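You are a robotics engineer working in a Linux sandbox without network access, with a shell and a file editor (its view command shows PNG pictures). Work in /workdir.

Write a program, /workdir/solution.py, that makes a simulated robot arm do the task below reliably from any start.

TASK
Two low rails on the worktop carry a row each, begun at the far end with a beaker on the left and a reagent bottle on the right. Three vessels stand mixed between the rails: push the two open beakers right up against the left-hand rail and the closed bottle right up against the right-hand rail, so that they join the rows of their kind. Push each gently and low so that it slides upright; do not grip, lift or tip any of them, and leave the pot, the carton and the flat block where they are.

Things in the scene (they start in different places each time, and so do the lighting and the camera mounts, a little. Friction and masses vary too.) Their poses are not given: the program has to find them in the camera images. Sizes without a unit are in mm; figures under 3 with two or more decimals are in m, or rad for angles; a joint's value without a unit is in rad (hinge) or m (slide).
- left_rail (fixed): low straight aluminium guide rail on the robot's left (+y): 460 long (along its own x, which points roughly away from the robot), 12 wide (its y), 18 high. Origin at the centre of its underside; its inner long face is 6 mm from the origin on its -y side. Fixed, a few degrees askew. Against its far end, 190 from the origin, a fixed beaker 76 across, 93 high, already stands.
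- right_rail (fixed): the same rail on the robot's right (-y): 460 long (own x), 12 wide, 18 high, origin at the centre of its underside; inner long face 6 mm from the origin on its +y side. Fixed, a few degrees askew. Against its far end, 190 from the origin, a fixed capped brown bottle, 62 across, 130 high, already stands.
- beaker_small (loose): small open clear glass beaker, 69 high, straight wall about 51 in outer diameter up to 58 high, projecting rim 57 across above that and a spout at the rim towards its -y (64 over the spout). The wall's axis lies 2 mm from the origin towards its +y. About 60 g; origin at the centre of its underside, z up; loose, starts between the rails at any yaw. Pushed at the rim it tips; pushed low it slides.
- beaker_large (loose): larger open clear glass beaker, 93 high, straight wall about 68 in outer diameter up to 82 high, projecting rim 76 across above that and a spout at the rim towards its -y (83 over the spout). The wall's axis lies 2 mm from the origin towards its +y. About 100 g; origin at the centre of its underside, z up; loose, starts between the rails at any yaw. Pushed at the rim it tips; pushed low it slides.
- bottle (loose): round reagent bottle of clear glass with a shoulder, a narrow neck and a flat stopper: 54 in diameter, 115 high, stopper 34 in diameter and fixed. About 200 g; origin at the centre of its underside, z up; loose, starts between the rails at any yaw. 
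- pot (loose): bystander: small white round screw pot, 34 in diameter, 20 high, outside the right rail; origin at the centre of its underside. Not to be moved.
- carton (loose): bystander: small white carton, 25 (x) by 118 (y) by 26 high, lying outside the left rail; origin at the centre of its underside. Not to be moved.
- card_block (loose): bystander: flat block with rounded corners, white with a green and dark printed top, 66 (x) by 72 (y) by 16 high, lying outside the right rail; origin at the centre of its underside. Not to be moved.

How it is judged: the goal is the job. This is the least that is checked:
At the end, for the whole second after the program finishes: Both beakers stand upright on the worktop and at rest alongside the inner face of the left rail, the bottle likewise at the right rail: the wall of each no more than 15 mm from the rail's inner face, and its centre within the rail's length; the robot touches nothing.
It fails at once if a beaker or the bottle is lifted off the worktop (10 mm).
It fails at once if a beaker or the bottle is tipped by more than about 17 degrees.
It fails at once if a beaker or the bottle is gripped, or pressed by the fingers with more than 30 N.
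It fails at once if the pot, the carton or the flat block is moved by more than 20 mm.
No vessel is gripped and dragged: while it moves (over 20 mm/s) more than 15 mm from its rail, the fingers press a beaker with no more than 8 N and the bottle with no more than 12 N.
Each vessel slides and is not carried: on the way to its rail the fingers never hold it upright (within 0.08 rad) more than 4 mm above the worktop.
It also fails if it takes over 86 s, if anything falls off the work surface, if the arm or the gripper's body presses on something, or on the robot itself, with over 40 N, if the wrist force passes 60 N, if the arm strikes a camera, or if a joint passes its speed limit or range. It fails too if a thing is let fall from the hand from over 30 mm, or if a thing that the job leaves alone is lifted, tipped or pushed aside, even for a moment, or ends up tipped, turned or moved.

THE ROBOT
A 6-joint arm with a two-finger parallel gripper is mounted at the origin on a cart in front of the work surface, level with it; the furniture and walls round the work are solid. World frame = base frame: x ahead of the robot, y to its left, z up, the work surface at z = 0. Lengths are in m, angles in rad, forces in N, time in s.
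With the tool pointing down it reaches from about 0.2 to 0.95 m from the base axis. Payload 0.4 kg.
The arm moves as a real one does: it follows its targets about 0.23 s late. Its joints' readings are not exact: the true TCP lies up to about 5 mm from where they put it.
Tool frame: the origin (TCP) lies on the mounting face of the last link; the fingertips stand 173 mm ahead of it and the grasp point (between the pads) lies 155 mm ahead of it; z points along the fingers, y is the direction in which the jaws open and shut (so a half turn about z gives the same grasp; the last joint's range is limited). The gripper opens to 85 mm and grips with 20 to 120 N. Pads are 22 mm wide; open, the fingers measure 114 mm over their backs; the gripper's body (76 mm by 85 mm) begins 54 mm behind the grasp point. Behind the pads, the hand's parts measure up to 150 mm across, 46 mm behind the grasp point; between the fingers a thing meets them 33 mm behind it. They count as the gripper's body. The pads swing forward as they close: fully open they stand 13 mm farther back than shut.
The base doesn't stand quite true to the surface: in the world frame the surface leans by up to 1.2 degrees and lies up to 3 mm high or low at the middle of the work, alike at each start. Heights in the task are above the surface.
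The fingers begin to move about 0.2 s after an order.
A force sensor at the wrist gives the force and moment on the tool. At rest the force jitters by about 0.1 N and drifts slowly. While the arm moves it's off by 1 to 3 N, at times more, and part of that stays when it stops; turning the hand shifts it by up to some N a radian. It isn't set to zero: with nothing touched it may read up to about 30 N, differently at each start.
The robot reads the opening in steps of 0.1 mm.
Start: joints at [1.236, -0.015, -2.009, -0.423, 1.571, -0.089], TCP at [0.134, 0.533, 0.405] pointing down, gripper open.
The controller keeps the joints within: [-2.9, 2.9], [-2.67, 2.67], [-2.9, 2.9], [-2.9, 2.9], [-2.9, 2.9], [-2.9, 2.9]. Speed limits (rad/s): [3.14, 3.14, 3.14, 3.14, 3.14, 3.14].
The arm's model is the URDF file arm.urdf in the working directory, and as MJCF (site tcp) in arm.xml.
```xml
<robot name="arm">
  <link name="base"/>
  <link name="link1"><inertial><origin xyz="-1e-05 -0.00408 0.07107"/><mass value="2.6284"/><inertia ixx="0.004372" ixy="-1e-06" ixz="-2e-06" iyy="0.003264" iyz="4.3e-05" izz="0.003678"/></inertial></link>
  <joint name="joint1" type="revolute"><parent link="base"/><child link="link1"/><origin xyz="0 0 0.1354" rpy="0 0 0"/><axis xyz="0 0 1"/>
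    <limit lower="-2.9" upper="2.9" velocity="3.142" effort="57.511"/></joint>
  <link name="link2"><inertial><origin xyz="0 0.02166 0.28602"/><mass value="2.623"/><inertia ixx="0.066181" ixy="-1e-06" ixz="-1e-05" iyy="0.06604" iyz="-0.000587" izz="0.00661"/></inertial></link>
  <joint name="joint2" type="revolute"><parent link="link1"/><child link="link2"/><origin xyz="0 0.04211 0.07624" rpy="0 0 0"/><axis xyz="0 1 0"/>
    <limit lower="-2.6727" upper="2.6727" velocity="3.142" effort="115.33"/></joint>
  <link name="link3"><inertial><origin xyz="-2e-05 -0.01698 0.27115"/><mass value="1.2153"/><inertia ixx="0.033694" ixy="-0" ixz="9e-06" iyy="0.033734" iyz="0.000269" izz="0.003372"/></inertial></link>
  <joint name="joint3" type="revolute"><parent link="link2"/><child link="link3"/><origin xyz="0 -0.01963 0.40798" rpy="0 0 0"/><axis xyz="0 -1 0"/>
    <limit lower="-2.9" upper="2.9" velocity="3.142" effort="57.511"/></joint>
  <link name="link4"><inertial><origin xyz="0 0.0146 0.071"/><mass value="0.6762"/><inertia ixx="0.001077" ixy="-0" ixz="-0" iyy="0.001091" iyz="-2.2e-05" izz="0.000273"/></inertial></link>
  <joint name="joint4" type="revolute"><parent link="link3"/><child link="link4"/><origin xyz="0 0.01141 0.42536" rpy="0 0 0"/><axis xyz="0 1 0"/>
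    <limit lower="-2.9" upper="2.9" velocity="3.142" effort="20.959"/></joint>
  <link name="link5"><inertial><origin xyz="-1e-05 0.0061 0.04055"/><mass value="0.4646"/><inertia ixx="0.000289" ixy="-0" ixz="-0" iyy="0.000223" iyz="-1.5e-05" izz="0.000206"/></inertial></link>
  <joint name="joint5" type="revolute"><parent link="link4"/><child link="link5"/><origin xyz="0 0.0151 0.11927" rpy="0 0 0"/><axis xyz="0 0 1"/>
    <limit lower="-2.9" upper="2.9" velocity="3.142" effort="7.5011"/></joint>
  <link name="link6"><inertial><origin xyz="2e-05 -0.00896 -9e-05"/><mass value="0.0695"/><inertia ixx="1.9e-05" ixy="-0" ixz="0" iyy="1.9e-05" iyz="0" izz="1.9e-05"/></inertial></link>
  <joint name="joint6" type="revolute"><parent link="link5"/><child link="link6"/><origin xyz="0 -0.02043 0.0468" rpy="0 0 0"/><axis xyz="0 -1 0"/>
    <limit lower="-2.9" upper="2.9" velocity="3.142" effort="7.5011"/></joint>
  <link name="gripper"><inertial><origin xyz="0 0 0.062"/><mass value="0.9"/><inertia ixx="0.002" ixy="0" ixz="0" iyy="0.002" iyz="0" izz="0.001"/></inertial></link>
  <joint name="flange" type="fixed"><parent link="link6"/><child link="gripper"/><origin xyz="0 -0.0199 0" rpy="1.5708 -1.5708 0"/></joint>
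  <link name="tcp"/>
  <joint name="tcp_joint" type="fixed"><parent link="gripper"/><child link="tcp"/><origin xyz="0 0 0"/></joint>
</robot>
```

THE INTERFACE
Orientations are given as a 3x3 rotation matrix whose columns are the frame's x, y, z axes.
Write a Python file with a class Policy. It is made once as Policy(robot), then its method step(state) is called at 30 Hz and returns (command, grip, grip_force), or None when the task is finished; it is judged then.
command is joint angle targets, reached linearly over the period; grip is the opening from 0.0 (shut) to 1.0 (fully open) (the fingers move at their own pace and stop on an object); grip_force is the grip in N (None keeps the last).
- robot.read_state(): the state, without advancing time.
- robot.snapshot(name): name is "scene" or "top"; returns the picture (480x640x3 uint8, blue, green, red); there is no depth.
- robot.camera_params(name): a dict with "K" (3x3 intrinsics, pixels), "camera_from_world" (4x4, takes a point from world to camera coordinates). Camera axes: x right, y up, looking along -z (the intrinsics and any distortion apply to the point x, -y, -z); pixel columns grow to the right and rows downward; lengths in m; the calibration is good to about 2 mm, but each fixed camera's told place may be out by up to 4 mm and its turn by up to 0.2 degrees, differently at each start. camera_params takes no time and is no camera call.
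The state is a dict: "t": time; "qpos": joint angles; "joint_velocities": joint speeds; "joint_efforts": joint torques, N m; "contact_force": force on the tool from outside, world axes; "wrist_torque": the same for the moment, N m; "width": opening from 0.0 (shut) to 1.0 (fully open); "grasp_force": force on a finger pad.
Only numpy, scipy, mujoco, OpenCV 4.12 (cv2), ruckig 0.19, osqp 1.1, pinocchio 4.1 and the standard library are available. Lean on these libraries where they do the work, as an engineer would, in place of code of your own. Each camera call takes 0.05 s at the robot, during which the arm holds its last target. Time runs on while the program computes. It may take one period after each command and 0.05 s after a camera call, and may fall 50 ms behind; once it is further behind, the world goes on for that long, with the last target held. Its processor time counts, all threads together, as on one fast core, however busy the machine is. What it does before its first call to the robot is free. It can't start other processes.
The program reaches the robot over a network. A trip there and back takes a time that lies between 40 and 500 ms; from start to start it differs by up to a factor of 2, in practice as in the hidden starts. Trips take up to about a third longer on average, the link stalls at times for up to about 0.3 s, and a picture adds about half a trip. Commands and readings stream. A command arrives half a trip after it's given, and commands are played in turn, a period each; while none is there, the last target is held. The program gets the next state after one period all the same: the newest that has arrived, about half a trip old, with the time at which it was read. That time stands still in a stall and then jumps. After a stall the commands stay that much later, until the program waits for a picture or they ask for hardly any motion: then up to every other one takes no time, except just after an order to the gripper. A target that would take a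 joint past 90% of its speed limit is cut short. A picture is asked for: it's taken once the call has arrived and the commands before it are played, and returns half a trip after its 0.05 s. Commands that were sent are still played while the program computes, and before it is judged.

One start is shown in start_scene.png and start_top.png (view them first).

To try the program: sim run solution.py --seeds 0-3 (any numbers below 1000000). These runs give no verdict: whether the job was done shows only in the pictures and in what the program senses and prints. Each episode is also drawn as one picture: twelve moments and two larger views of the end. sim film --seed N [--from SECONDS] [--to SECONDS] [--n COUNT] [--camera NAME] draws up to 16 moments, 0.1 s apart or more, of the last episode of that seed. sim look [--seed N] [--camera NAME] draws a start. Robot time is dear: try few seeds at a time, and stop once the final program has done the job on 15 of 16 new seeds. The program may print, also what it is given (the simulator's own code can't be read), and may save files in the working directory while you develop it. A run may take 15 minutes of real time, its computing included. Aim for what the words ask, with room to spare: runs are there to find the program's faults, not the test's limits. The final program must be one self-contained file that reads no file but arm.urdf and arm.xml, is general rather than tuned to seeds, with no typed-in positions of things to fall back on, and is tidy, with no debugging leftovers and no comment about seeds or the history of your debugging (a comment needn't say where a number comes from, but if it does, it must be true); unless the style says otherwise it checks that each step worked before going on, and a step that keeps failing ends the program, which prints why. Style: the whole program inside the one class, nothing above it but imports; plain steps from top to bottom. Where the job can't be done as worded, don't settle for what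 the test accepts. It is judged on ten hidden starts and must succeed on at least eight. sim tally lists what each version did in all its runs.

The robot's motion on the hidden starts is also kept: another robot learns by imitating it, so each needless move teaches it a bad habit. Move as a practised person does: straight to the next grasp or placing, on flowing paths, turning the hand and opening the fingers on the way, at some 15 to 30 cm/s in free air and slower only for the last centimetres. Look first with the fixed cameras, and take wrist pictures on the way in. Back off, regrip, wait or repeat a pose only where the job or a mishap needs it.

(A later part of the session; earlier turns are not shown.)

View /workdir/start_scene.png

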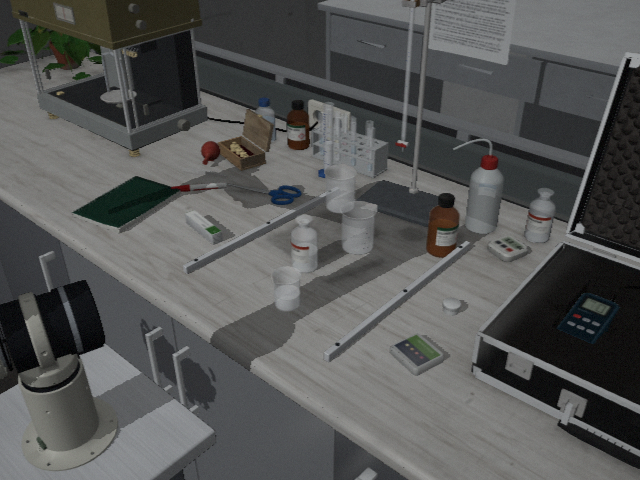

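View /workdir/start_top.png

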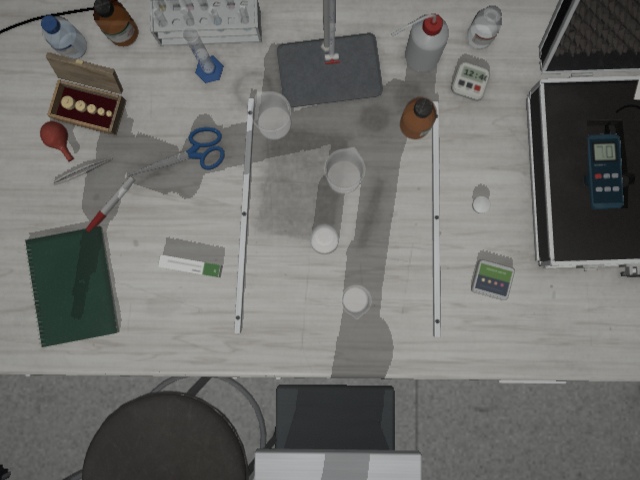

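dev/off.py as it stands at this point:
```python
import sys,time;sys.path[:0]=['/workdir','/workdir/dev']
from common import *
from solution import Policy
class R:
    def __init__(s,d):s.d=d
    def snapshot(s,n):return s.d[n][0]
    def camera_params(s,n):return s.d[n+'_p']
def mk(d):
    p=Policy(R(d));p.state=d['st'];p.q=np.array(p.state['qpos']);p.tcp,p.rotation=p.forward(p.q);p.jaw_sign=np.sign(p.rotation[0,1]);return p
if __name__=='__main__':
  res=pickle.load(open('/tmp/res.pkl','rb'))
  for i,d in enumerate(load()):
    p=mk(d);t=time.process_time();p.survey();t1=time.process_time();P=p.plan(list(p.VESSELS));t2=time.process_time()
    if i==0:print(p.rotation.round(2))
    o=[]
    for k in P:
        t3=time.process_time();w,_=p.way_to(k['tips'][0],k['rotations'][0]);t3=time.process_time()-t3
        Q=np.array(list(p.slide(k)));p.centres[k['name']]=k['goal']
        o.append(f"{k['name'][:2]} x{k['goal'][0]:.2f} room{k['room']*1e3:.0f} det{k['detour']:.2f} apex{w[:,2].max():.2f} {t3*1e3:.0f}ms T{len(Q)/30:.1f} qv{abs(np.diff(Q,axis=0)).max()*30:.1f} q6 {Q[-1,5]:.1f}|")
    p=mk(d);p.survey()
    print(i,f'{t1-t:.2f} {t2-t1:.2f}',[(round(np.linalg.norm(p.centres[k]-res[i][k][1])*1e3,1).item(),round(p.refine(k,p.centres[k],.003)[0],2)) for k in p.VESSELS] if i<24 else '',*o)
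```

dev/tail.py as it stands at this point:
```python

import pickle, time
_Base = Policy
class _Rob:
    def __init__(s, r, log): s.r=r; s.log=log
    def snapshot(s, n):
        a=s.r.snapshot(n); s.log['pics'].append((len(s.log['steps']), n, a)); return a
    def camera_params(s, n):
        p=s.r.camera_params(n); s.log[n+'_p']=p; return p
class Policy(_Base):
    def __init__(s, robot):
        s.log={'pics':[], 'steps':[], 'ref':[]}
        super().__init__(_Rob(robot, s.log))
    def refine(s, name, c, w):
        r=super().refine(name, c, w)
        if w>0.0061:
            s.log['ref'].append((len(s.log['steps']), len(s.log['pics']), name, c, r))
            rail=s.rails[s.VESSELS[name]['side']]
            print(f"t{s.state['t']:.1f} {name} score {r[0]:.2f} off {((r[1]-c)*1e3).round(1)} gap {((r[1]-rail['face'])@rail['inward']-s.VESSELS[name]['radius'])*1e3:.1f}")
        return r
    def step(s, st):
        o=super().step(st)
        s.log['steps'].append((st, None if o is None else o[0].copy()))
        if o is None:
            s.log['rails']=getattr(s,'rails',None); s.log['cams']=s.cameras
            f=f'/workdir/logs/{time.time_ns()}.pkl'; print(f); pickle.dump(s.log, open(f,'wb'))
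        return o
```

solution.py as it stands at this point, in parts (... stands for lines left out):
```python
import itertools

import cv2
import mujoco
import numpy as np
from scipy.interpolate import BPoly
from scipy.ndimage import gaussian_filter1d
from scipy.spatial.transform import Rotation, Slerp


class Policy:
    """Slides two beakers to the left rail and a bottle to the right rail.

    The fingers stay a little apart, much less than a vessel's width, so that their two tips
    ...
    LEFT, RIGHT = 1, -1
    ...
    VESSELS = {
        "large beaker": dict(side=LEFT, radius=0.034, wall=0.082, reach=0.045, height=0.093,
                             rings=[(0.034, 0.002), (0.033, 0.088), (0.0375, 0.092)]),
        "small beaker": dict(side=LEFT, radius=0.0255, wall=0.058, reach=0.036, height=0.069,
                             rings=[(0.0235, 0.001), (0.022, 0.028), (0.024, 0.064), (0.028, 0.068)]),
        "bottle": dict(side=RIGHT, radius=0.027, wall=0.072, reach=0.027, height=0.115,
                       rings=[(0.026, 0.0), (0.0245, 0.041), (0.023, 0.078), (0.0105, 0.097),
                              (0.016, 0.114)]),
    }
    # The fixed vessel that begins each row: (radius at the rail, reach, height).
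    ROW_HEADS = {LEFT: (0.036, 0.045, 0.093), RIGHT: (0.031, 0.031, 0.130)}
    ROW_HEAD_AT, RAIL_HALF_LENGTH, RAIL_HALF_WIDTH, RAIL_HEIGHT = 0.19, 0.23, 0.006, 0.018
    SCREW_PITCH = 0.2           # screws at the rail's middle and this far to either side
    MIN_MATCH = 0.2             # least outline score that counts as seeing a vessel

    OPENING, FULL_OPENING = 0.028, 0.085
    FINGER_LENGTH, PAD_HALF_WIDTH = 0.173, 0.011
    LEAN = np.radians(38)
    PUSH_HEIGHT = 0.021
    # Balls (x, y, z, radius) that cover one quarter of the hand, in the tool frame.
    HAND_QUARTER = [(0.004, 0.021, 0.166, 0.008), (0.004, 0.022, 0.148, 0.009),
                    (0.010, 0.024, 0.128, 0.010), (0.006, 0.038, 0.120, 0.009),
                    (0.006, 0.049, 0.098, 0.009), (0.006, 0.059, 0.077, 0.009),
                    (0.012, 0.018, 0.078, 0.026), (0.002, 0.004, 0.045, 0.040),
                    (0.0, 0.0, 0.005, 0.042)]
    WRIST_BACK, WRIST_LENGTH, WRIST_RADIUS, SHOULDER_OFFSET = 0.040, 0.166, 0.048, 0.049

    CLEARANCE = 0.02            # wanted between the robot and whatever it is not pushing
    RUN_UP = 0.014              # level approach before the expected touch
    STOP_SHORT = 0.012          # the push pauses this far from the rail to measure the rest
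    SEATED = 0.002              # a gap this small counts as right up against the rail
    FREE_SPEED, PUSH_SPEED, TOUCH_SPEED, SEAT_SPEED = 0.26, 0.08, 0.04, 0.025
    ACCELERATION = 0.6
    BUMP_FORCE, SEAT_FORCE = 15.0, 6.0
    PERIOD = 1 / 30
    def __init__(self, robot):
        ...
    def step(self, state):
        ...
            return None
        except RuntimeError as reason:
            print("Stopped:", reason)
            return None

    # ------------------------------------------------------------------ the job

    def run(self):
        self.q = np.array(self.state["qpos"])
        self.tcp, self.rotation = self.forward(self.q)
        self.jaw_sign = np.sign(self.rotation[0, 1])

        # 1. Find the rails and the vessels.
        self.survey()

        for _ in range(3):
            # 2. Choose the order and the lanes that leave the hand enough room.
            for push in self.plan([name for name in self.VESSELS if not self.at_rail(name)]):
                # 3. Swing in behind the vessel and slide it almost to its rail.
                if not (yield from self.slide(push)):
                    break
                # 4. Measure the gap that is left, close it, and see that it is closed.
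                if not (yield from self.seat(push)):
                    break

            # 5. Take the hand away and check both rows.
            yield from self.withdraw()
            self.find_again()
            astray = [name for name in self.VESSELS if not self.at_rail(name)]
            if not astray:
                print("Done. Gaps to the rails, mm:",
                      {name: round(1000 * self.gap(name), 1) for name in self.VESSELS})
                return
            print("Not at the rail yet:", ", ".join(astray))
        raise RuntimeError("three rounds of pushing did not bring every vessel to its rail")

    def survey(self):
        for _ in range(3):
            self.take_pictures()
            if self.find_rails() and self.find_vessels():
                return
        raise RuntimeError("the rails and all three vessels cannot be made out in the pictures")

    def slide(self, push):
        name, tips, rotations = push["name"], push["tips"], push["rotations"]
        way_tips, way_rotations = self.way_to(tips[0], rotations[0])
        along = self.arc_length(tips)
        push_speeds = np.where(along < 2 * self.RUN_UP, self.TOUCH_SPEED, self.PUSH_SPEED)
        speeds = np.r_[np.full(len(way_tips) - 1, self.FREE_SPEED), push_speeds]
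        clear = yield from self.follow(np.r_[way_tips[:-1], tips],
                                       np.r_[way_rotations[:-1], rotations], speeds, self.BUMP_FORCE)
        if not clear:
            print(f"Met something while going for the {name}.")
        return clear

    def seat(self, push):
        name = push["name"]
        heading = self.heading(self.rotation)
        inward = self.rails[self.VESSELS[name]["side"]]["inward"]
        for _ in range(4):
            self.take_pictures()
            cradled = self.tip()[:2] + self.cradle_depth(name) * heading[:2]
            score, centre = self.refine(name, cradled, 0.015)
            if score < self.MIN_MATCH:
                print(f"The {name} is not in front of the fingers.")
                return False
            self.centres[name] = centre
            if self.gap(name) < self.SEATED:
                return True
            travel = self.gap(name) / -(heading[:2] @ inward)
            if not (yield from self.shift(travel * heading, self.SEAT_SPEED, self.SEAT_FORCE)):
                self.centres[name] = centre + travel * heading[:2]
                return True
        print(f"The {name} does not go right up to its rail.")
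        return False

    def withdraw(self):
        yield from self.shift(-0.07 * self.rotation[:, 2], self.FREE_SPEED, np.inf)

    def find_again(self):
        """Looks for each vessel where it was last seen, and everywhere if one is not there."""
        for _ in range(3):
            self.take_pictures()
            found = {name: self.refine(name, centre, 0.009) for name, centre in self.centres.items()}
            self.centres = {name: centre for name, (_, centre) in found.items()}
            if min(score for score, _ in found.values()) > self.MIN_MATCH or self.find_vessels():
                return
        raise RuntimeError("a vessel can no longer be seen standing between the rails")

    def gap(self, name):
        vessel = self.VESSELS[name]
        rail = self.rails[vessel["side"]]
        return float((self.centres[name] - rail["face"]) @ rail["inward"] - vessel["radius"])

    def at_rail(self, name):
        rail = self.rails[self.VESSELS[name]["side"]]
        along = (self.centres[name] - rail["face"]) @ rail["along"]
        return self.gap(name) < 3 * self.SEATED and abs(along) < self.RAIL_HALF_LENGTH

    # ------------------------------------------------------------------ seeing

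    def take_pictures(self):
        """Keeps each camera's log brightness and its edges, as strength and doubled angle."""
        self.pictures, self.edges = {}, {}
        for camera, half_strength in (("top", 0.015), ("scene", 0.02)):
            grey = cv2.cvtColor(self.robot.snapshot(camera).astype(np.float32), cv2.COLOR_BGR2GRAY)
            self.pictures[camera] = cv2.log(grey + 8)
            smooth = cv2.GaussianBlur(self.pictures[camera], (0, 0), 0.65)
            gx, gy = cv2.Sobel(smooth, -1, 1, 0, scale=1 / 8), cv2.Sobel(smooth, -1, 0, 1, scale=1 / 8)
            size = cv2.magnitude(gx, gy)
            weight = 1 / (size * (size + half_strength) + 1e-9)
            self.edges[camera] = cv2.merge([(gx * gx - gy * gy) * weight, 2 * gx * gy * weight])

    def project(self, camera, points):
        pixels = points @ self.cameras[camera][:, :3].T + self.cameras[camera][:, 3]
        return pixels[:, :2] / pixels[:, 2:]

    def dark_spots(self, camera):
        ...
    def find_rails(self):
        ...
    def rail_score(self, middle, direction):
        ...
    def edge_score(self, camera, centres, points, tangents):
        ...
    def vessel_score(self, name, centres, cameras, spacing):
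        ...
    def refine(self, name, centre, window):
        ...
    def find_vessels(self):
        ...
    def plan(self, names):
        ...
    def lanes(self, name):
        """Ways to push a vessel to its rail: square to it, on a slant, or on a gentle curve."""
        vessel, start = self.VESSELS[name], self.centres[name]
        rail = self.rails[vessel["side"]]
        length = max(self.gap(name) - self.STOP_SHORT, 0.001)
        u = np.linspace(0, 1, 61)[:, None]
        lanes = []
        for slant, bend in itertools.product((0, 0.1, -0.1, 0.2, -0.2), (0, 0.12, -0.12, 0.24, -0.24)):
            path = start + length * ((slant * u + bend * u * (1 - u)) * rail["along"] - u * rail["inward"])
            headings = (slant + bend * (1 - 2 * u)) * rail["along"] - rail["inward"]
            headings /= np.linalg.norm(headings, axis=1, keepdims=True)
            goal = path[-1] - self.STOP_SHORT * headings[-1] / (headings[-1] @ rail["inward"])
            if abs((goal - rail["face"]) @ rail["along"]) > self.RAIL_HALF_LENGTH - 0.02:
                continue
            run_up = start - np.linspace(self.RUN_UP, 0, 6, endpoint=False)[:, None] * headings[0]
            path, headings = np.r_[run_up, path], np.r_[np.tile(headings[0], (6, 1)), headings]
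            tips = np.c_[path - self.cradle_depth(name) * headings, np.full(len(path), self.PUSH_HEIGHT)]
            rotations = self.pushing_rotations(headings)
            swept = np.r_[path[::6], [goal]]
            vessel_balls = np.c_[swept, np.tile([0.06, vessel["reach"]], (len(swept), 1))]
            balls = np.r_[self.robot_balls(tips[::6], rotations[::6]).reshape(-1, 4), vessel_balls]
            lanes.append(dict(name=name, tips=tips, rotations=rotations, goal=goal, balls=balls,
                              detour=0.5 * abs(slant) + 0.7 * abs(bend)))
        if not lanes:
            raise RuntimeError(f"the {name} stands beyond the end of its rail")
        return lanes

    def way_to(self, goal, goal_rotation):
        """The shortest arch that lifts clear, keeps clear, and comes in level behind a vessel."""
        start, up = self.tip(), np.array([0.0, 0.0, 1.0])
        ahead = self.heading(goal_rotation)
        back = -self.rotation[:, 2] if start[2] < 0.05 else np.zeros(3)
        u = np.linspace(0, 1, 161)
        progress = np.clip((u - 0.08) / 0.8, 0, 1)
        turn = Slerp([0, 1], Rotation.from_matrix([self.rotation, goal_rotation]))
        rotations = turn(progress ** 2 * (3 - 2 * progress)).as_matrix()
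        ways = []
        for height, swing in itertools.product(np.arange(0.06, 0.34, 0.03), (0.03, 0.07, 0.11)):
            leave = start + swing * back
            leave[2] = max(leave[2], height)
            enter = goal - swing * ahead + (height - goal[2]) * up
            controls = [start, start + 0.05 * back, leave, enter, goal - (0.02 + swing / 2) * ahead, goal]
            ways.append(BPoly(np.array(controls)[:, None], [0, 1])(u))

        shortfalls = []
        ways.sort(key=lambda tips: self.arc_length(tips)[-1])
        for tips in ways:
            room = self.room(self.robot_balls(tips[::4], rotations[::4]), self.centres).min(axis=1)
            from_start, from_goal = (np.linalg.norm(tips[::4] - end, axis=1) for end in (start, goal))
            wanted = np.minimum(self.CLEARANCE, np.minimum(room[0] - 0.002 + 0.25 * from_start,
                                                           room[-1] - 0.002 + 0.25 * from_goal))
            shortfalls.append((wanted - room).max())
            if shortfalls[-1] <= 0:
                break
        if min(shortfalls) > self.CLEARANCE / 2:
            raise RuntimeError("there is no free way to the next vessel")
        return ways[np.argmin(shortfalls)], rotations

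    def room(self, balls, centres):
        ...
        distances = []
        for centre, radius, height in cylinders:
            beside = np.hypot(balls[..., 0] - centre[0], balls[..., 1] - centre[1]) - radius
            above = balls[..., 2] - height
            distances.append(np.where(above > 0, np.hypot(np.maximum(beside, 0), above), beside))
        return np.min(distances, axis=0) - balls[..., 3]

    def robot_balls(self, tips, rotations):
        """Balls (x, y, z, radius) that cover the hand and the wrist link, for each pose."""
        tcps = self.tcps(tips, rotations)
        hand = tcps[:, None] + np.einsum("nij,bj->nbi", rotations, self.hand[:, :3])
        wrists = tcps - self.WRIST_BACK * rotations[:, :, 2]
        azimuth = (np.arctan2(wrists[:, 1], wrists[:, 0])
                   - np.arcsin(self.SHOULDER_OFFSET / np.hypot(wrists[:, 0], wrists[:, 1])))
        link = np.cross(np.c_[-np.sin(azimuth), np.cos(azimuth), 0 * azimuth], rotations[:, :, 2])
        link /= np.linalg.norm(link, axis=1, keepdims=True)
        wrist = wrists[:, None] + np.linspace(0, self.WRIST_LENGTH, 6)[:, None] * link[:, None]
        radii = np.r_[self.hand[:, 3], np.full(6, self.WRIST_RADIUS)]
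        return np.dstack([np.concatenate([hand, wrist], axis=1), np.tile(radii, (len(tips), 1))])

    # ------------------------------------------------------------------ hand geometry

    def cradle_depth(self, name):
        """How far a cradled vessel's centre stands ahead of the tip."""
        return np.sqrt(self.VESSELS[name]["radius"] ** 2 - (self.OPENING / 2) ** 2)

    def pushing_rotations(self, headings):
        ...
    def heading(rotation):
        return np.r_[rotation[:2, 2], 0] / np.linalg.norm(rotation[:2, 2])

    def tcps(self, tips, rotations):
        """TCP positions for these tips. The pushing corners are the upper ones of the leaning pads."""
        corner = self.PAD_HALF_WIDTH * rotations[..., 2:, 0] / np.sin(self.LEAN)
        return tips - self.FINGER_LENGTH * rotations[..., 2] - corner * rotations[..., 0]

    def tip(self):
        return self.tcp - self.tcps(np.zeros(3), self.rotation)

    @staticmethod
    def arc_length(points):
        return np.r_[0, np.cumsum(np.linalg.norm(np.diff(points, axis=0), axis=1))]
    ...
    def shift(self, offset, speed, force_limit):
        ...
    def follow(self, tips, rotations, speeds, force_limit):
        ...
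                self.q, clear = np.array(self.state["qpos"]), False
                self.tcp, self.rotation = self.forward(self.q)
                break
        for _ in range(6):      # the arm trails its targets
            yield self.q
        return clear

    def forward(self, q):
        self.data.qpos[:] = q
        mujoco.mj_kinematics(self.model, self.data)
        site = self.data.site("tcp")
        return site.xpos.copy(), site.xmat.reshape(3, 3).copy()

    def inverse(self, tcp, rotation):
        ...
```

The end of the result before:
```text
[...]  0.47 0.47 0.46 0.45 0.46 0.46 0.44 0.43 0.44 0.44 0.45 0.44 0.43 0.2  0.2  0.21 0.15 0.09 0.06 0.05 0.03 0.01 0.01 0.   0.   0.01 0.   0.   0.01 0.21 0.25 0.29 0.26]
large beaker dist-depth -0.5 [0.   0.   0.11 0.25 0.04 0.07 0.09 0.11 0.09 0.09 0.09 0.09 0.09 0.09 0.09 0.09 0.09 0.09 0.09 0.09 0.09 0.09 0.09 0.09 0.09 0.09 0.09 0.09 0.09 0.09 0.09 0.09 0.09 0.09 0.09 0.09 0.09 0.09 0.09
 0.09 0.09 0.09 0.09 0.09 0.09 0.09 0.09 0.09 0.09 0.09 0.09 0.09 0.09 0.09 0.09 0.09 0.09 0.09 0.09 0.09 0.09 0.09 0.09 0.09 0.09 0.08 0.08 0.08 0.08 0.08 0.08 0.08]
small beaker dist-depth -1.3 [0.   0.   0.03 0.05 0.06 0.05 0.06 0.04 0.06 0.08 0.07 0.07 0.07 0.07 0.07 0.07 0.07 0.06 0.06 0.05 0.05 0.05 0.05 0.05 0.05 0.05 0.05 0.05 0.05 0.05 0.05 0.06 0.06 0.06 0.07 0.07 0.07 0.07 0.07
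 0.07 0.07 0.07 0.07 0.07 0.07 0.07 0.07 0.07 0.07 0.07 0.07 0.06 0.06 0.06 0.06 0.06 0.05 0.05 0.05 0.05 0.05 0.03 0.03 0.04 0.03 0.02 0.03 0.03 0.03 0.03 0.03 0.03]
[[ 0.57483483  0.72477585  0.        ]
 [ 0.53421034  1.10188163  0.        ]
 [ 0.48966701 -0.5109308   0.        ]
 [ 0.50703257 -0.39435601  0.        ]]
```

```bash
cd /workdir; cat > /tmp/ed.py <<'E'
import re
s=open('solution.py').read()
def between(a,b,new):
    global s
    i=s.index(a);j=s.index(b,i);s=s[:i]+new+s[j:]
def rep(a,b):
    global s
    assert s.count(a)==1,a
    s=s.replace(a,b)
rep("OPENING, FULL_OPENING = 0.028","OPENING, FULL_OPENING = 0.025")
between("    HAND_QUARTER =","    PERIOD =",'''    HAND_QUARTER = [(0.004, 0.020, 0.166, 0.008), (0.004, 0.021, 0.148, 0.009),
                    (0.010, 0.023, 0.128, 0.010), (0.006, 0.037, 0.120, 0.009),
                    (0.006, 0.048, 0.098, 0.009), (0.006, 0.058, 0.077, 0.009),
                    (0.012, 0.018, 0.078, 0.026), (0.002, 0.004, 0.045, 0.040),
                    (0.0, 0.0, 0.005, 0.042)]
    # The wrist: from the TCP back to joint 5, from there to joint 4, and out along its motor.
    WRIST_BACK, WRIST_LENGTH, MOTOR_LENGTH, WRIST_RADIUS = 0.040, 0.166, 0.06, 0.038
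    SHOULDER_OFFSET = 0.049

    CLEARANCE = 0.02            # wanted between the robot and whatever it is not pushing
    RUN_UP = 0.015              # level approach before the expected touch
    OVERRUN = 0.02              # how far past its expected place the rail is felt for
    CREEP, BLIND_CREEP = 0.005, 0.012   # slow stretch before the rail, with and without a felt touch
    AT_RAIL = 0.008             # the largest gap, as the cameras read it, that passes the last check
    FREE_SPEED, PUSH_SPEED, TOUCH_SPEED, CREEP_SPEED = 0.26, 0.08, 0.04, 0.007
    ACCELERATION = 0.6
    TOUCH_FORCE = 0.015         # on a pad, N
    RAIL_FORCE, BUMP_FORCE = 4.0, 12.0  # at the wrist, N
''')
between("    def run(self):","    def gap(self",'''    def run(self):
        self.q = np.array(self.state["qpos"])
        self.tcp, self.rotation = self.forward(self.q)
        self.jaw_sign = np.sign(self.rotation[0, 1])
        out_of_view = self.tip(), self.rotation

        for attempt in range(3):
            # 1. Find the rails and the vessels, with the arm out of the cameras' way.
            if attempt > 0:
                yield from self.move_to(*out_of_view)
            self.survey()

            # 2. Choose the order and the lanes that leave the hand enough room.
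            pushes = self.plan([name for name in self.VESSELS if not self.at_rail(name)])

            # 3. Swing in behind each vessel and slide it until its rail is felt.
            for push in pushes:
                if not (yield from self.slide(push)):
                    break

            # 4. Take the hand away and check both rows.
            if pushes:
                yield from self.withdraw()
            if self.rows_complete():
                print("Done. Gaps to the rails, mm:",
                      {name: round(1000 * self.gap(name), 1) for name in self.VESSELS})
                return
        raise RuntimeError("three rounds of pushing did not bring every vessel to its rail")

    def survey(self):
        for _ in range(3):
            self.take_pictures()
            if self.find_rails() and self.find_vessels():
                return
        raise RuntimeError("the rails and all three vessels cannot be made out in the pictures")

    def slide(self, push):
        """One stroke from wherever the hand is. True if the vessel met its rail where expected."""
        name, tips, rotations = push["name"], push["tips"], push["rotations"]
        along = self.arc_length(tips)
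        rail_at = along[-1] - self.OVERRUN
        heading = self.heading(rotations[-1])
        way_tips, way_rotations = self.way_to(tips[0], rotations[0])
        speeds = np.r_[np.full(len(way_tips) - 1, self.FREE_SPEED),
                       self.push_speeds(along, rail_at - self.BLIND_CREEP)]

        unloaded = np.array(self.state["contact_force"])
        touched, pads, wrists = False, [], []
        for q in self.follow(np.r_[way_tips[:-1], tips], np.r_[way_rotations[:-1], rotations], speeds):
            yield q
            pad, force = self.state["grasp_force"], self.state["contact_force"] - unloaded
            if np.linalg.norm(force) > self.BUMP_FORCE:
                self.halt()
                print(f"Met something while going for the {name}.")
                return False

            # How far the hand really is along the lane, once it is in it.
            off_lane = np.linalg.norm(tips - self.tip(*self.forward(self.state["qpos"])), axis=1)
            if off_lane.min() > 0.01:
                continue
            reached = along[off_lane.argmin()]

            # The first touch shows how hand and cameras differ, and so where the rail will come.
            if not touched and pad > self.TOUCH_FORCE and reached < 2 * self.RUN_UP:
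                touched = True
                rail_at += reached - self.RUN_UP
                speeds[-len(tips):] = self.push_speeds(along, rail_at - self.CREEP)

            # Learn what sliding feels like, then wait for clearly more than that.
            if reached < rail_at - self.OVERRUN or not pads:
                pads.append(pad)
                wrists.append(-force @ heading)
            elif (pad > 1.5 * np.median(pads) + 0.3
                  or -force @ heading > np.median(wrists) + self.RAIL_FORCE):
                self.centres[name] = push["goal"]
                return True
        print(f"The {name} was not felt to meet its rail.")
        return False

    def push_speeds(self, along, creep_from):
        cruise = np.where(along < 1.7 * self.RUN_UP, self.TOUCH_SPEED, self.PUSH_SPEED)
        slowing = np.sqrt(self.CREEP_SPEED ** 2 + 0.4 * np.maximum(creep_from - along, 0))
        return np.minimum(cruise, slowing)

    def withdraw(self):
        """Backs off level, so as not to drag the glass up, and rises clear of the vessels."""
        start, back = self.tip(), -self.heading(self.rotation)
        end = np.r_[(start + 0.06 * back)[:2], max(start[2], 0.16)]
        yield from self.glide(self.bezier([start, start + 0.03 * back, start + 0.06 * back, end]),
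                              self.rotation)

    def move_to(self, tip, rotation):
        yield from self.glide(self.bezier([self.tip(), tip]), rotation)

    def rows_complete(self):
        self.take_pictures()
        astray = []
        for name, centre in self.centres.items():
            score, self.centres[name] = self.refine(name, centre, 0.012)
            if score < self.MIN_MATCH or not self.at_rail(name):
                astray.append(name)
        if astray:
            print("Not seen at the rail:", ", ".join(astray))
        return not astray

''')
rep("< 3 * self.SEATED","< self.AT_RAIL")
between("        length = max(self.gap","        if not lanes:",'''        length = self.gap(name)
        u = np.linspace(0, 1, 141)[:, None]
        lanes = []
        for slant, bend in itertools.product((0, 0.1, -0.1, 0.2, -0.2), (0, 0.12, -0.12, 0.24, -0.24)):
            path = start + length * ((slant * u + bend * u * (1 - u)) * rail["along"] - u * rail["inward"])
            headings = (slant + bend * (1 - 2 * u)) * rail["along"] - rail["inward"]
            headings /= np.linalg.norm(headings, axis=1, keepdims=True)
            goal = path[-1]
            if abs((goal - rail["face"]) @ rail["along"]) > self.RAIL_HALF_LENGTH - 0.02:
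                continue
            swept = np.c_[path[::14], np.tile([0.06, vessel["reach"]], (11, 1))]

            ends = np.linspace(0, 1, 21)[1:, None]
            path = np.r_[start - self.RUN_UP * ends[::-1] * headings[0], path,
                         goal + self.OVERRUN * ends * headings[-1]]
            headings = np.pad(headings, ((len(ends), len(ends)), (0, 0)), mode="edge")
            tips = np.c_[path - self.cradle_depth(name) * headings, np.full(len(path), self.PUSH_HEIGHT)]
            rotations = self.pushing_rotations(headings)
            robot = self.robot_balls(tips[:-len(ends):10], rotations[:-len(ends):10])
            lanes.append(dict(name=name, tips=tips, rotations=rotations, goal=goal,
                              balls=np.r_[robot.reshape(-1, 4), swept],
                              detour=0.5 * abs(slant) + 0.7 * abs(bend)))
''')
between("    def way_to(","        if min(shortfalls)",'''    def way_to(self, goal, goal_rotation):
        """The shortest arch that backs off level, keeps clear, and comes in level behind a vessel."""
        start, ahead = self.tip(), self.heading(goal_rotation)
        back = -self.heading(self.rotation) if start[2] < 2 * self.PUSH_HEIGHT else np.zeros(3)
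        ways = []
        for height, swing in itertools.product(np.arange(0.06, 0.34, 0.03), (0.03, 0.07, 0.11)):
            leave = np.r_[(start + swing * back)[:2], max(start[2], height)]
            enter = np.r_[(goal - swing * ahead)[:2], height]
            level = 0.02 + swing / 2
            ways.append(self.bezier([start, start + level * back, leave, enter, goal - level * ahead, goal]))
        rotations = self.turn_to(goal_rotation, len(ways[0]))

        shortfalls = []
        ways.sort(key=lambda tips: self.arc_length(tips)[-1])
        for tips in ways:
            balls = self.robot_balls(tips[::4], rotations[::4])
            room = np.minimum(self.room(balls, self.centres), self.room_over_rails(balls)).min(axis=1)
            from_start, from_goal = (np.linalg.norm(tips[::4] - end, axis=1) for end in (start, goal))
            wanted = np.minimum(self.CLEARANCE, np.minimum(room[0] - 0.002 + 0.25 * from_start,
                                                           room[-1] - 0.002 + 0.25 * from_goal))
            shortfalls.append((wanted - room).max())
            if shortfalls[-1] <= 0:
                break
''')
rep('''    def robot_balls(''','''    def room_over_rails(self, balls):
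        """Distance from each ball to the rails and to the low things that lie outside them."""
        inside = np.min([(balls[..., :2] - rail["face"]) @ rail["inward"]
                         for rail in self.rails.values()], axis=0)
        return np.hypot(np.maximum(inside, 0), np.maximum(balls[..., 2] - 0.03, 0)) - balls[..., 3]

    def robot_balls(''')
between("        link = np.cross(","    # ------------------------------------------------------------------ hand geo",'''        sideways = np.c_[-np.sin(azimuth), np.cos(azimuth), 0 * azimuth]
        link = np.cross(sideways, rotations[:, :, 2])
        link /= np.linalg.norm(link, axis=1, keepdims=True)
        wrist = wrists[:, None] + np.linspace(0, self.WRIST_LENGTH, 6)[:, None] * link[:, None]
        motor = wrist[:, -1:] - self.MOTOR_LENGTH * sideways[:, None]
        radii = np.r_[self.hand[:, 3], np.full(7, self.WRIST_RADIUS)]
        return np.dstack([np.concatenate([hand, wrist, motor], axis=1), np.tile(radii, (len(tips), 1))])

''')
between("    def tip(self)","    def forward(",'''    def tip(self, tcp=None, rotation=None):
        """The tip for a pose; by default for the pose last ordered."""
        if tcp is None:
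            tcp, rotation = self.tcp, self.rotation
        return tcp - self.tcps(np.zeros(3), rotation)

    # ------------------------------------------------------------------ moving

    @staticmethod
    def arc_length(points):
        return np.r_[0, np.cumsum(np.linalg.norm(np.diff(points, axis=0), axis=1))]

    @staticmethod
    def bezier(controls):
        return BPoly(np.array(controls)[:, None], [0, 1])(np.linspace(0, 1, 161))

    def turn_to(self, rotation, count):
        """Rotations that ease from the present one to the given one, ending a little early."""
        progress = np.clip((np.linspace(0, 1, count) - 0.08) / 0.8, 0, 1)
        turn = Slerp([0, 1], Rotation.from_matrix([self.rotation, rotation]))
        return turn(progress ** 2 * (3 - 2 * progress)).as_matrix()

    def glide(self, tips, rotation):
        """A move through free air that ends at rest."""
        unloaded = np.array(self.state["contact_force"])
        for q in self.follow(tips, self.turn_to(rotation, len(tips)), np.full(len(tips), self.FREE_SPEED)):
            yield q
            if np.linalg.norm(self.state["contact_force"] - unloaded) > 2 * self.BUMP_FORCE:
                self.halt()
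                yield self.q
                raise RuntimeError("the arm met something in what should be free air")

    def follow(self, tips, rotations, speeds):
        """Joint targets along the poses, one a period. The caller may alter speeds on the way."""
        tcps = self.tcps(tips, rotations)
        steps = np.maximum(np.diff(self.arc_length(tips)), 0.8 * np.diff(self.arc_length(tcps)))
        along = np.r_[0, np.cumsum(steps + 1e-9)]
        turn = Slerp(along, Rotation.from_matrix(rotations))
        bend = np.linalg.norm(np.gradient(np.gradient(tips, along, axis=0), along, axis=0), axis=1)

        speed, recent = 0.0, [0.0] * 5      # averaging the last five places rounds off the jerk
        while recent[0] < along[-1]:
            # As fast as the speeds, the bends and the acceleration allow, here and further on.
            squared = np.minimum(speeds ** 2, self.ACCELERATION / (bend + 1e-6))
            squared[-1] = 0
            ahead = along >= recent[-1]
            braking = squared[ahead] + 2 * self.ACCELERATION * (along[ahead] - recent[-1])
            speed = min(speed + self.ACCELERATION * self.PERIOD, np.sqrt(braking.min()))
            recent = recent[1:] + [min(recent[-1] + speed * self.PERIOD, along[-1])]

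            place = min(np.mean(recent), along[-1])
            self.tcp = np.array([np.interp(place, along, axis) for axis in tcps.T])
            self.rotation = turn(place).as_matrix()
            self.q = self.inverse(self.tcp, self.rotation)
            yield self.q

    def halt(self):
        """Makes the arm's present pose the target."""
        self.q = np.array(self.state["qpos"])
        self.tcp, self.rotation = self.forward(self.q)

''')
rep("from scipy.ndimage import gaussian_filter1d\n","")
rep('''        self.q = np.array(self.state["qpos"])
        self.tcp, self.rotation = self.forward(self.q)
        self.jaw_sign''','''        self.halt()
        self.jaw_sign''')
open('solution.py','w').write(s)
E
python /tmp/ed.py
python - <<'E'
s=open('/workdir/dev/tail.py').read()
s=s.replace("    def step(s, st):",'''    def slide(s, push):
        i0=len(s.log['steps'])
        ok=yield from super().slide(push)
        S=[x for x,_ in s.log['steps'][i0:]]+[s.state]
        tips=push['tips'];al=s.arc_length(tips);R=[]
        on=next((x for x in S[25:] if x['grasp_force']>0.015),S[-1])
        for x in (on,S[-1]):
            R.append(al[np.linalg.norm(tips-s.tip(*s.forward(x['qpos'])),axis=1).argmin()])
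        a=(R[0]-s.RUN_UP)*1e3;b=(R[1]-al[-1]+s.OVERRUN)*1e3
        print(f"t{s.state['t']:.1f} {push['name']} ok={ok} x{push['goal'][0]:.2f} room {push['room']*1e3:.0f} det {push['detour']:.2f} touch {a:.1f} rail {b:.1f} diff {b-a:.1f} pad {s.state['grasp_force']:.2f}")
        return ok
    def step(s, st):''')
open('/workdir/dev/tail.py','w').write(s)
E
cat > dev/off2.py <<'E'
from off import *
for i,d in enumerate(load()):
    p=mk(d);p.survey();t=time.process_time();P=p.plan(list(p.VESSELS));o=[f'{time.process_time()-t:.2f}']
    for k in P:
        t=time.process_time();w,r=p.way_to(k['tips'][0],k['rotations'][0]);t=time.process_time()-t
        tips=np.r_[w[:-1],k['tips'][:-20]];Q=np.array(list(p.follow(tips,np.r_[r[:-1],k['rotations'][:-20]],np.r_[np.full(160,.26),np.full(161,.08)])));p.centres[k['name']]=k['goal']
        o.append(f"{k['name'][:2]} x{k['goal'][0]:.2f} room{k['room']*1e3:.0f} det{k['detour']:.2f} apex{w[:,2].max():.2f} {t*1e3:.0f}ms T{len(Q)/30:.1f} qv{abs(np.diff(Q,axis=0)).max()*30:.1f}|")
    list(p.withdraw());q=mk(d);list(p.move_to(q.tip(),q.rotation))
    print(i,*o)
print(p.plan([]))
E
OMP_NUM_THREADS=1 python dev/off2.py
```

```text
0 0.10 bo x0.68 room22 det0.17 apex0.23 8ms T5.6 qv0.6| la x0.56 room22 det0.00 apex0.21 36ms T4.6 qv1.2| sm x0.42 room52 det0.00 apex0.05 16ms T4.0 qv0.6|
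1 0.05 sm x0.68 room16 det0.00 apex0.23 17ms T5.9 qv0.8| la x0.54 room22 det0.08 apex0.05 9ms T3.4 qv0.5| bo x0.46 room26 det0.18 apex0.08 8ms T4.2 qv1.3|
2 0.06 la x0.45 room23 det0.08 apex0.27 18ms T5.4 qv1.1| bo x0.70 room17 det0.27 apex0.05 5ms T4.2 qv1.5| sm x0.57 room32 det0.00 apex0.05 5ms T3.7 qv1.6|
3 0.09 bo x0.70 room26 det0.13 apex0.23 7ms T5.1 qv0.6| la x0.56 room25 det0.17 apex0.12 18ms T4.5 qv1.2| sm x0.46 room21 det0.00 apex0.05 14ms T3.9 qv0.5|
4 0.09 bo x0.44 room20 det0.08 apex0.23 8ms T5.2 qv0.5| la x0.68 room19 det0.00 apex0.05 9ms T3.7 qv1.3| sm x0.57 room35 det0.00 apex0.08 12ms T3.4 qv0.5|
5 0.05 bo x0.43 room22 det0.17 apex0.23 5ms T4.8 qv0.7| la x0.56 room25 det0.00 apex0.12 11ms T4.3 qv1.4| sm x0.68 room27 det0.00 apex0.08 8ms T3.5 qv0.8|
6 0.06 la x0.48 room20 det0.18 apex0.25 19ms T5.4 qv1.1| bo x0.67 room20 det0.00 apex0.05 19ms T3.7 qv1.4| sm x0.60 room23 det0.10 apex0.08 6ms T4.3 qv1.5|
7 0.05 bo x0.71 room24 det0.18 apex0.23 5ms T5.4 qv0.6| la x0.56 room27 det0.00 apex0.06 5ms T4.0 qv1.5| sm x0.44 room45 det0.00 apex0.05 10ms T4.2 qv0.6|
8 0.05 la x0.55 room24 det0.00 apex0.25 18ms T5.3 qv0.9| sm x0.68 room33 det0.00 apex0.05 6ms T3.3 qv0.7| bo x0.45 room21 det0.08 apex0.14 12ms T4.4 qv1.2|
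9 0.05 la x0.43 room35 det0.00 apex0.27 19ms T5.5 qv1.1| sm x0.62 room15 det0.27 apex0.16 14ms T4.8 qv1.0| bo x0.57 room24 det0.00 apex0.14 13ms T3.6 qv1.5|
10 0.05 la x0.44 room29 det0.00 apex0.25 18ms T5.2 qv1.2| sm x0.69 room23 det0.00 apex0.05 8ms T4.3 qv0.8| bo x0.53 room20 det0.10 apex0.06 5ms T4.2 qv1.6|
11 0.05 bo x0.43 room26 det0.00 apex0.23 5ms T4.6 qv0.7| la x0.65 room19 det0.18 apex0.10 8ms T3.7 qv1.3| sm x0.54 room20 det0.10 apex0.05 16ms T4.3 qv0.4|
12 0.10 la x0.66 room19 det0.13 apex0.25 38ms T5.6 qv0.8| bo x0.59 room18 det0.27 apex0.12 11ms T4.6 qv1.2| sm x0.45 room89 det0.00 apex0.05 9ms T3.4 qv1.7|
13 0.09 la x0.54 room22 det0.05 apex0.27 35ms T5.5 qv1.0| sm x0.69 room27 det0.00 apex0.05 9ms T3.3 qv0.6| bo x0.43 room28 det0.00 apex0.12 18ms T3.4 qv1.4|
14 0.10 la x0.55 room20 det0.00 apex0.25 36ms T5.2 qv0.9| sm x0.43 room37 det0.00 apex0.05 16ms T3.6 qv0.6| bo x0.69 room43 det0.00 apex0.08 13ms T3.5 qv1.3|
15 0.09 bo x0.70 room14 det0.13 apex0.23 9ms T5.8 qv0.6| la x0.55 room21 det0.05 apex0.05 8ms T3.2 qv1.9| sm x0.45 room19 det0.00 apex0.12 20ms T4.5 qv0.8|
16 0.08 sm x0.45 room21 det0.17 apex0.24 28ms T6.1 qv1.2| la x0.57 room22 det0.17 apex0.14 18ms T4.3 qv1.7| bo x0.65 room11 det0.10 apex0.21 35ms T4.5 qv1.2|
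17 0.05 bo x0.44 room24 det0.08 apex0.23 5ms T5.0 qv0.6| sm x0.56 room22 det0.00 apex0.10 8ms T3.8 qv1.6| la x0.68 room21 det0.13 apex0.21 19ms T4.0 qv0.8|
18 0.05 la x0.45 room22 det0.08 apex0.27 18ms T5.5 qv1.1| bo x0.55 room21 det0.17 apex0.21 20ms T4.6 qv1.2| sm x0.68 room16 det0.13 apex0.12 11ms T4.5 qv1.3|
19 0.05 bo x0.68 room20 det0.17 apex0.23 5ms T5.4 qv0.6| la x0.56 room23 det0.08 apex0.12 11ms T4.7 qv1.2| sm x0.44 room32 det0.00 apex0.05 9ms T4.3 qv0.5|
20 0.05 la x0.55 room21 det0.05 apex0.25 18ms T5.6 qv1.0| sm x0.45 room20 det0.00 apex0.10 10ms T4.4 qv0.7| bo x0.70 room22 det0.10 apex0.21 19ms T4.5 qv1.2|
21 0.05 la x0.56 room22 det0.00 apex0.27 20ms T5.6 qv0.9| sm x0.69 room20 det0.00 apex0.16 19ms T4.0 qv0.8| bo x0.46 room42 det0.00 apex0.10 8ms T3.7 qv1.4|
22 0.05 sm x0.43 room26 det0.00 apex0.23 18ms T5.9 qv1.2| la x0.67 room20 det0.08 apex0.16 14ms T4.3 qv1.0| bo x0.56 room34 det0.00 apex0.08 7ms T3.3 qv1.7|
23 0.06 bo x0.68 room24 det0.00 apex0.27 20ms T5.3 qv0.5| la x0.56 room20 det0.00 apex0.05 5ms T3.5 qv1.7| sm x0.45 room36 det0.00 apex0.05 8ms T3.9 qv0.6|
[]
```

```bash
cd /workdir; rm logs/*; cat solution.py dev/tail.py > dev/run.py; sim run dev/run.py --seeds 2,4,15,16 --film
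```

```text
seed 2: ran (9.01 s, 0.2 s of it while the program computed)
  peaks (forces smoothed over 0.04 s; joint_speed as a share of its limit): {'wrist_N': 42.62, 'joint_speed': 0.35}
  printed:
    t7.0 large beaker ok=True x0.45 room 23 det 0.08 touch -4.5 rail -2.9 diff 1.6 pad 1.23
    Met something while going for the bottle.
    t7.1 bottle ok=False x0.70 room 17 det 0.27 touch -15.0 rail -210.0 diff -195.0 pad 6.02
    Stopped: the arm met something in what should be free air
    /workdir/logs/1799221021692411356.pkl
seed 4: ran (8.39 s, 0.2 s of it while the program computed)
  peaks (forces smoothed over 0.04 s; joint_speed as a share of its limit): {'wrist_N': 45.64, 'joint_speed': 0.14}
  printed:
    The bottle was not felt to meet its rail.
    t6.6 bottle ok=False x0.44 room 20 det 0.08 touch 13.3 rail 5.0 diff -8.3 pad 0.49
    Stopped: the arm met something in what should be free air
    /workdir/logs/1799221021318579523.pkl
seed 15: ran (33.76 s, 0.52 s of it while the program computed)
  peaks (forces smoothed over 0.04 s; joint_speed as a share of its limit): {'wrist_N': 41.64, 'joint_speed': 0.36}
  printed:
    The bottle was not felt to meet its rail.
    t7.3 bottle ok=False x0.70 room 14 det 0.13 touch 6.9 rail 4.0 diff -2.9 pad 0.52
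    t8.6 large beaker score 0.34 off [3.  1.8] gap 121.8
    t8.6 small beaker score 0.37 off [0.3 0.3] gap 199.8
    t8.6 bottle score 0.05 off [  3.9 -13.2] gap 175.5
    Not seen at the rail: large beaker, small beaker, bottle
    t19.7 large beaker ok=True x0.55 room 21 det 0.05 touch -1.5 rail -1.8 diff -0.3 pad 0.64
    Met something while going for the small beaker.
    t19.9 small beaker ok=False x0.45 room 19 det 0.00 touch 181.5 rail -18.6 diff -200.1 pad 6.81
    t21.2 large beaker score 0.49 off [-2.4 -2.4] gap 2.6
    t21.2 small beaker score 0.33 off [ 0. -0.] gap 200.1
    t21.2 bottle score 0.52 off [0. 0.] gap 0.4
    Not seen at the rail: small beaker
    t32.0 small beaker ok=True x0.43 room 30 det 0.05 touch 2.9 rail 1.0 diff -1.9 pad 0.84
    Stopped: the arm met something in what should be free air
    /workdir/logs/1799221070284140183.pkl
seed 16: ran (35.95 s, 0.58 s of it while the program computed)
  peaks (forces smoothed over 0.04 s; joint_speed as a share of its limit): {'wrist_N': 34.03, 'joint_speed': 0.37}
  printed:
    t7.8 small beaker ok=True x0.45 room 21 det 0.17 touch 2.7 rail 2.0 diff -0.7 pad 0.97
    Met something while going for the large beaker.
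    t7.9 large beaker ok=False x0.57 room 22 det 0.17 touch 163.4 rail 0.0 diff -163.4 pad 6.75
    t9.1 large beaker score 0.43 off [ 0. -0.] gap 161.2
    t9.1 small beaker score 0.48 off [ 4.5 -0.6] gap 0.5
    t9.1 bottle score 0.52 off [ 0.  -0.3] gap 153.4
    Not seen at the rail: large beaker, bottle
    t20.2 large beaker ok=True x0.57 room 22 det 0.17 touch 0.0 rail -0.0 diff -0.0 pad 1.78
    Met something while going for the bottle.
    t20.3 bottle ok=False x0.65 room 11 det 0.10 touch -15.0 rail -171.7 diff -156.7 pad 6.58
    t21.5 large beaker score 0.34 off [4.2 0. ] gap -0.1
    t21.5 small beaker score 0.48 off [0.3 0.3] gap 0.3
    t21.5 bottle score 0.52 off [-0.3 -0. ] gap 153.7
    Not seen at the rail: bottle
    t32.7 bottle ok=True x0.65 room 11 det 0.10 touch 4.5 rail 3.0 diff -1.5 pad 0.77
    t33.9 large beaker score 0.44 off [ 0.  -0.3] gap 0.1
    t33.9 small beaker score 0.48 off [0.  0.3] gap 0.1
    t33.9 bottle score 0.44 off [ 1.5 -0.3] gap -0.4
    Done. Gaps to the rails, mm: {'large beaker': 0.1, 'small beaker': 0.1, 'bottle': -0.4}
    /workdir/logs/1799221072105943385.pkl
seed 2 drawn, picture: /workdir/pics/film_30_2.png
seed 4 drawn, picture: /workdir/pics/film_30_4.png
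seed 15 drawn, picture: /workdir/pics/film_30_15.png
seed 16 drawn, picture: /workdir/pics/film_30_16.png
4 run
```

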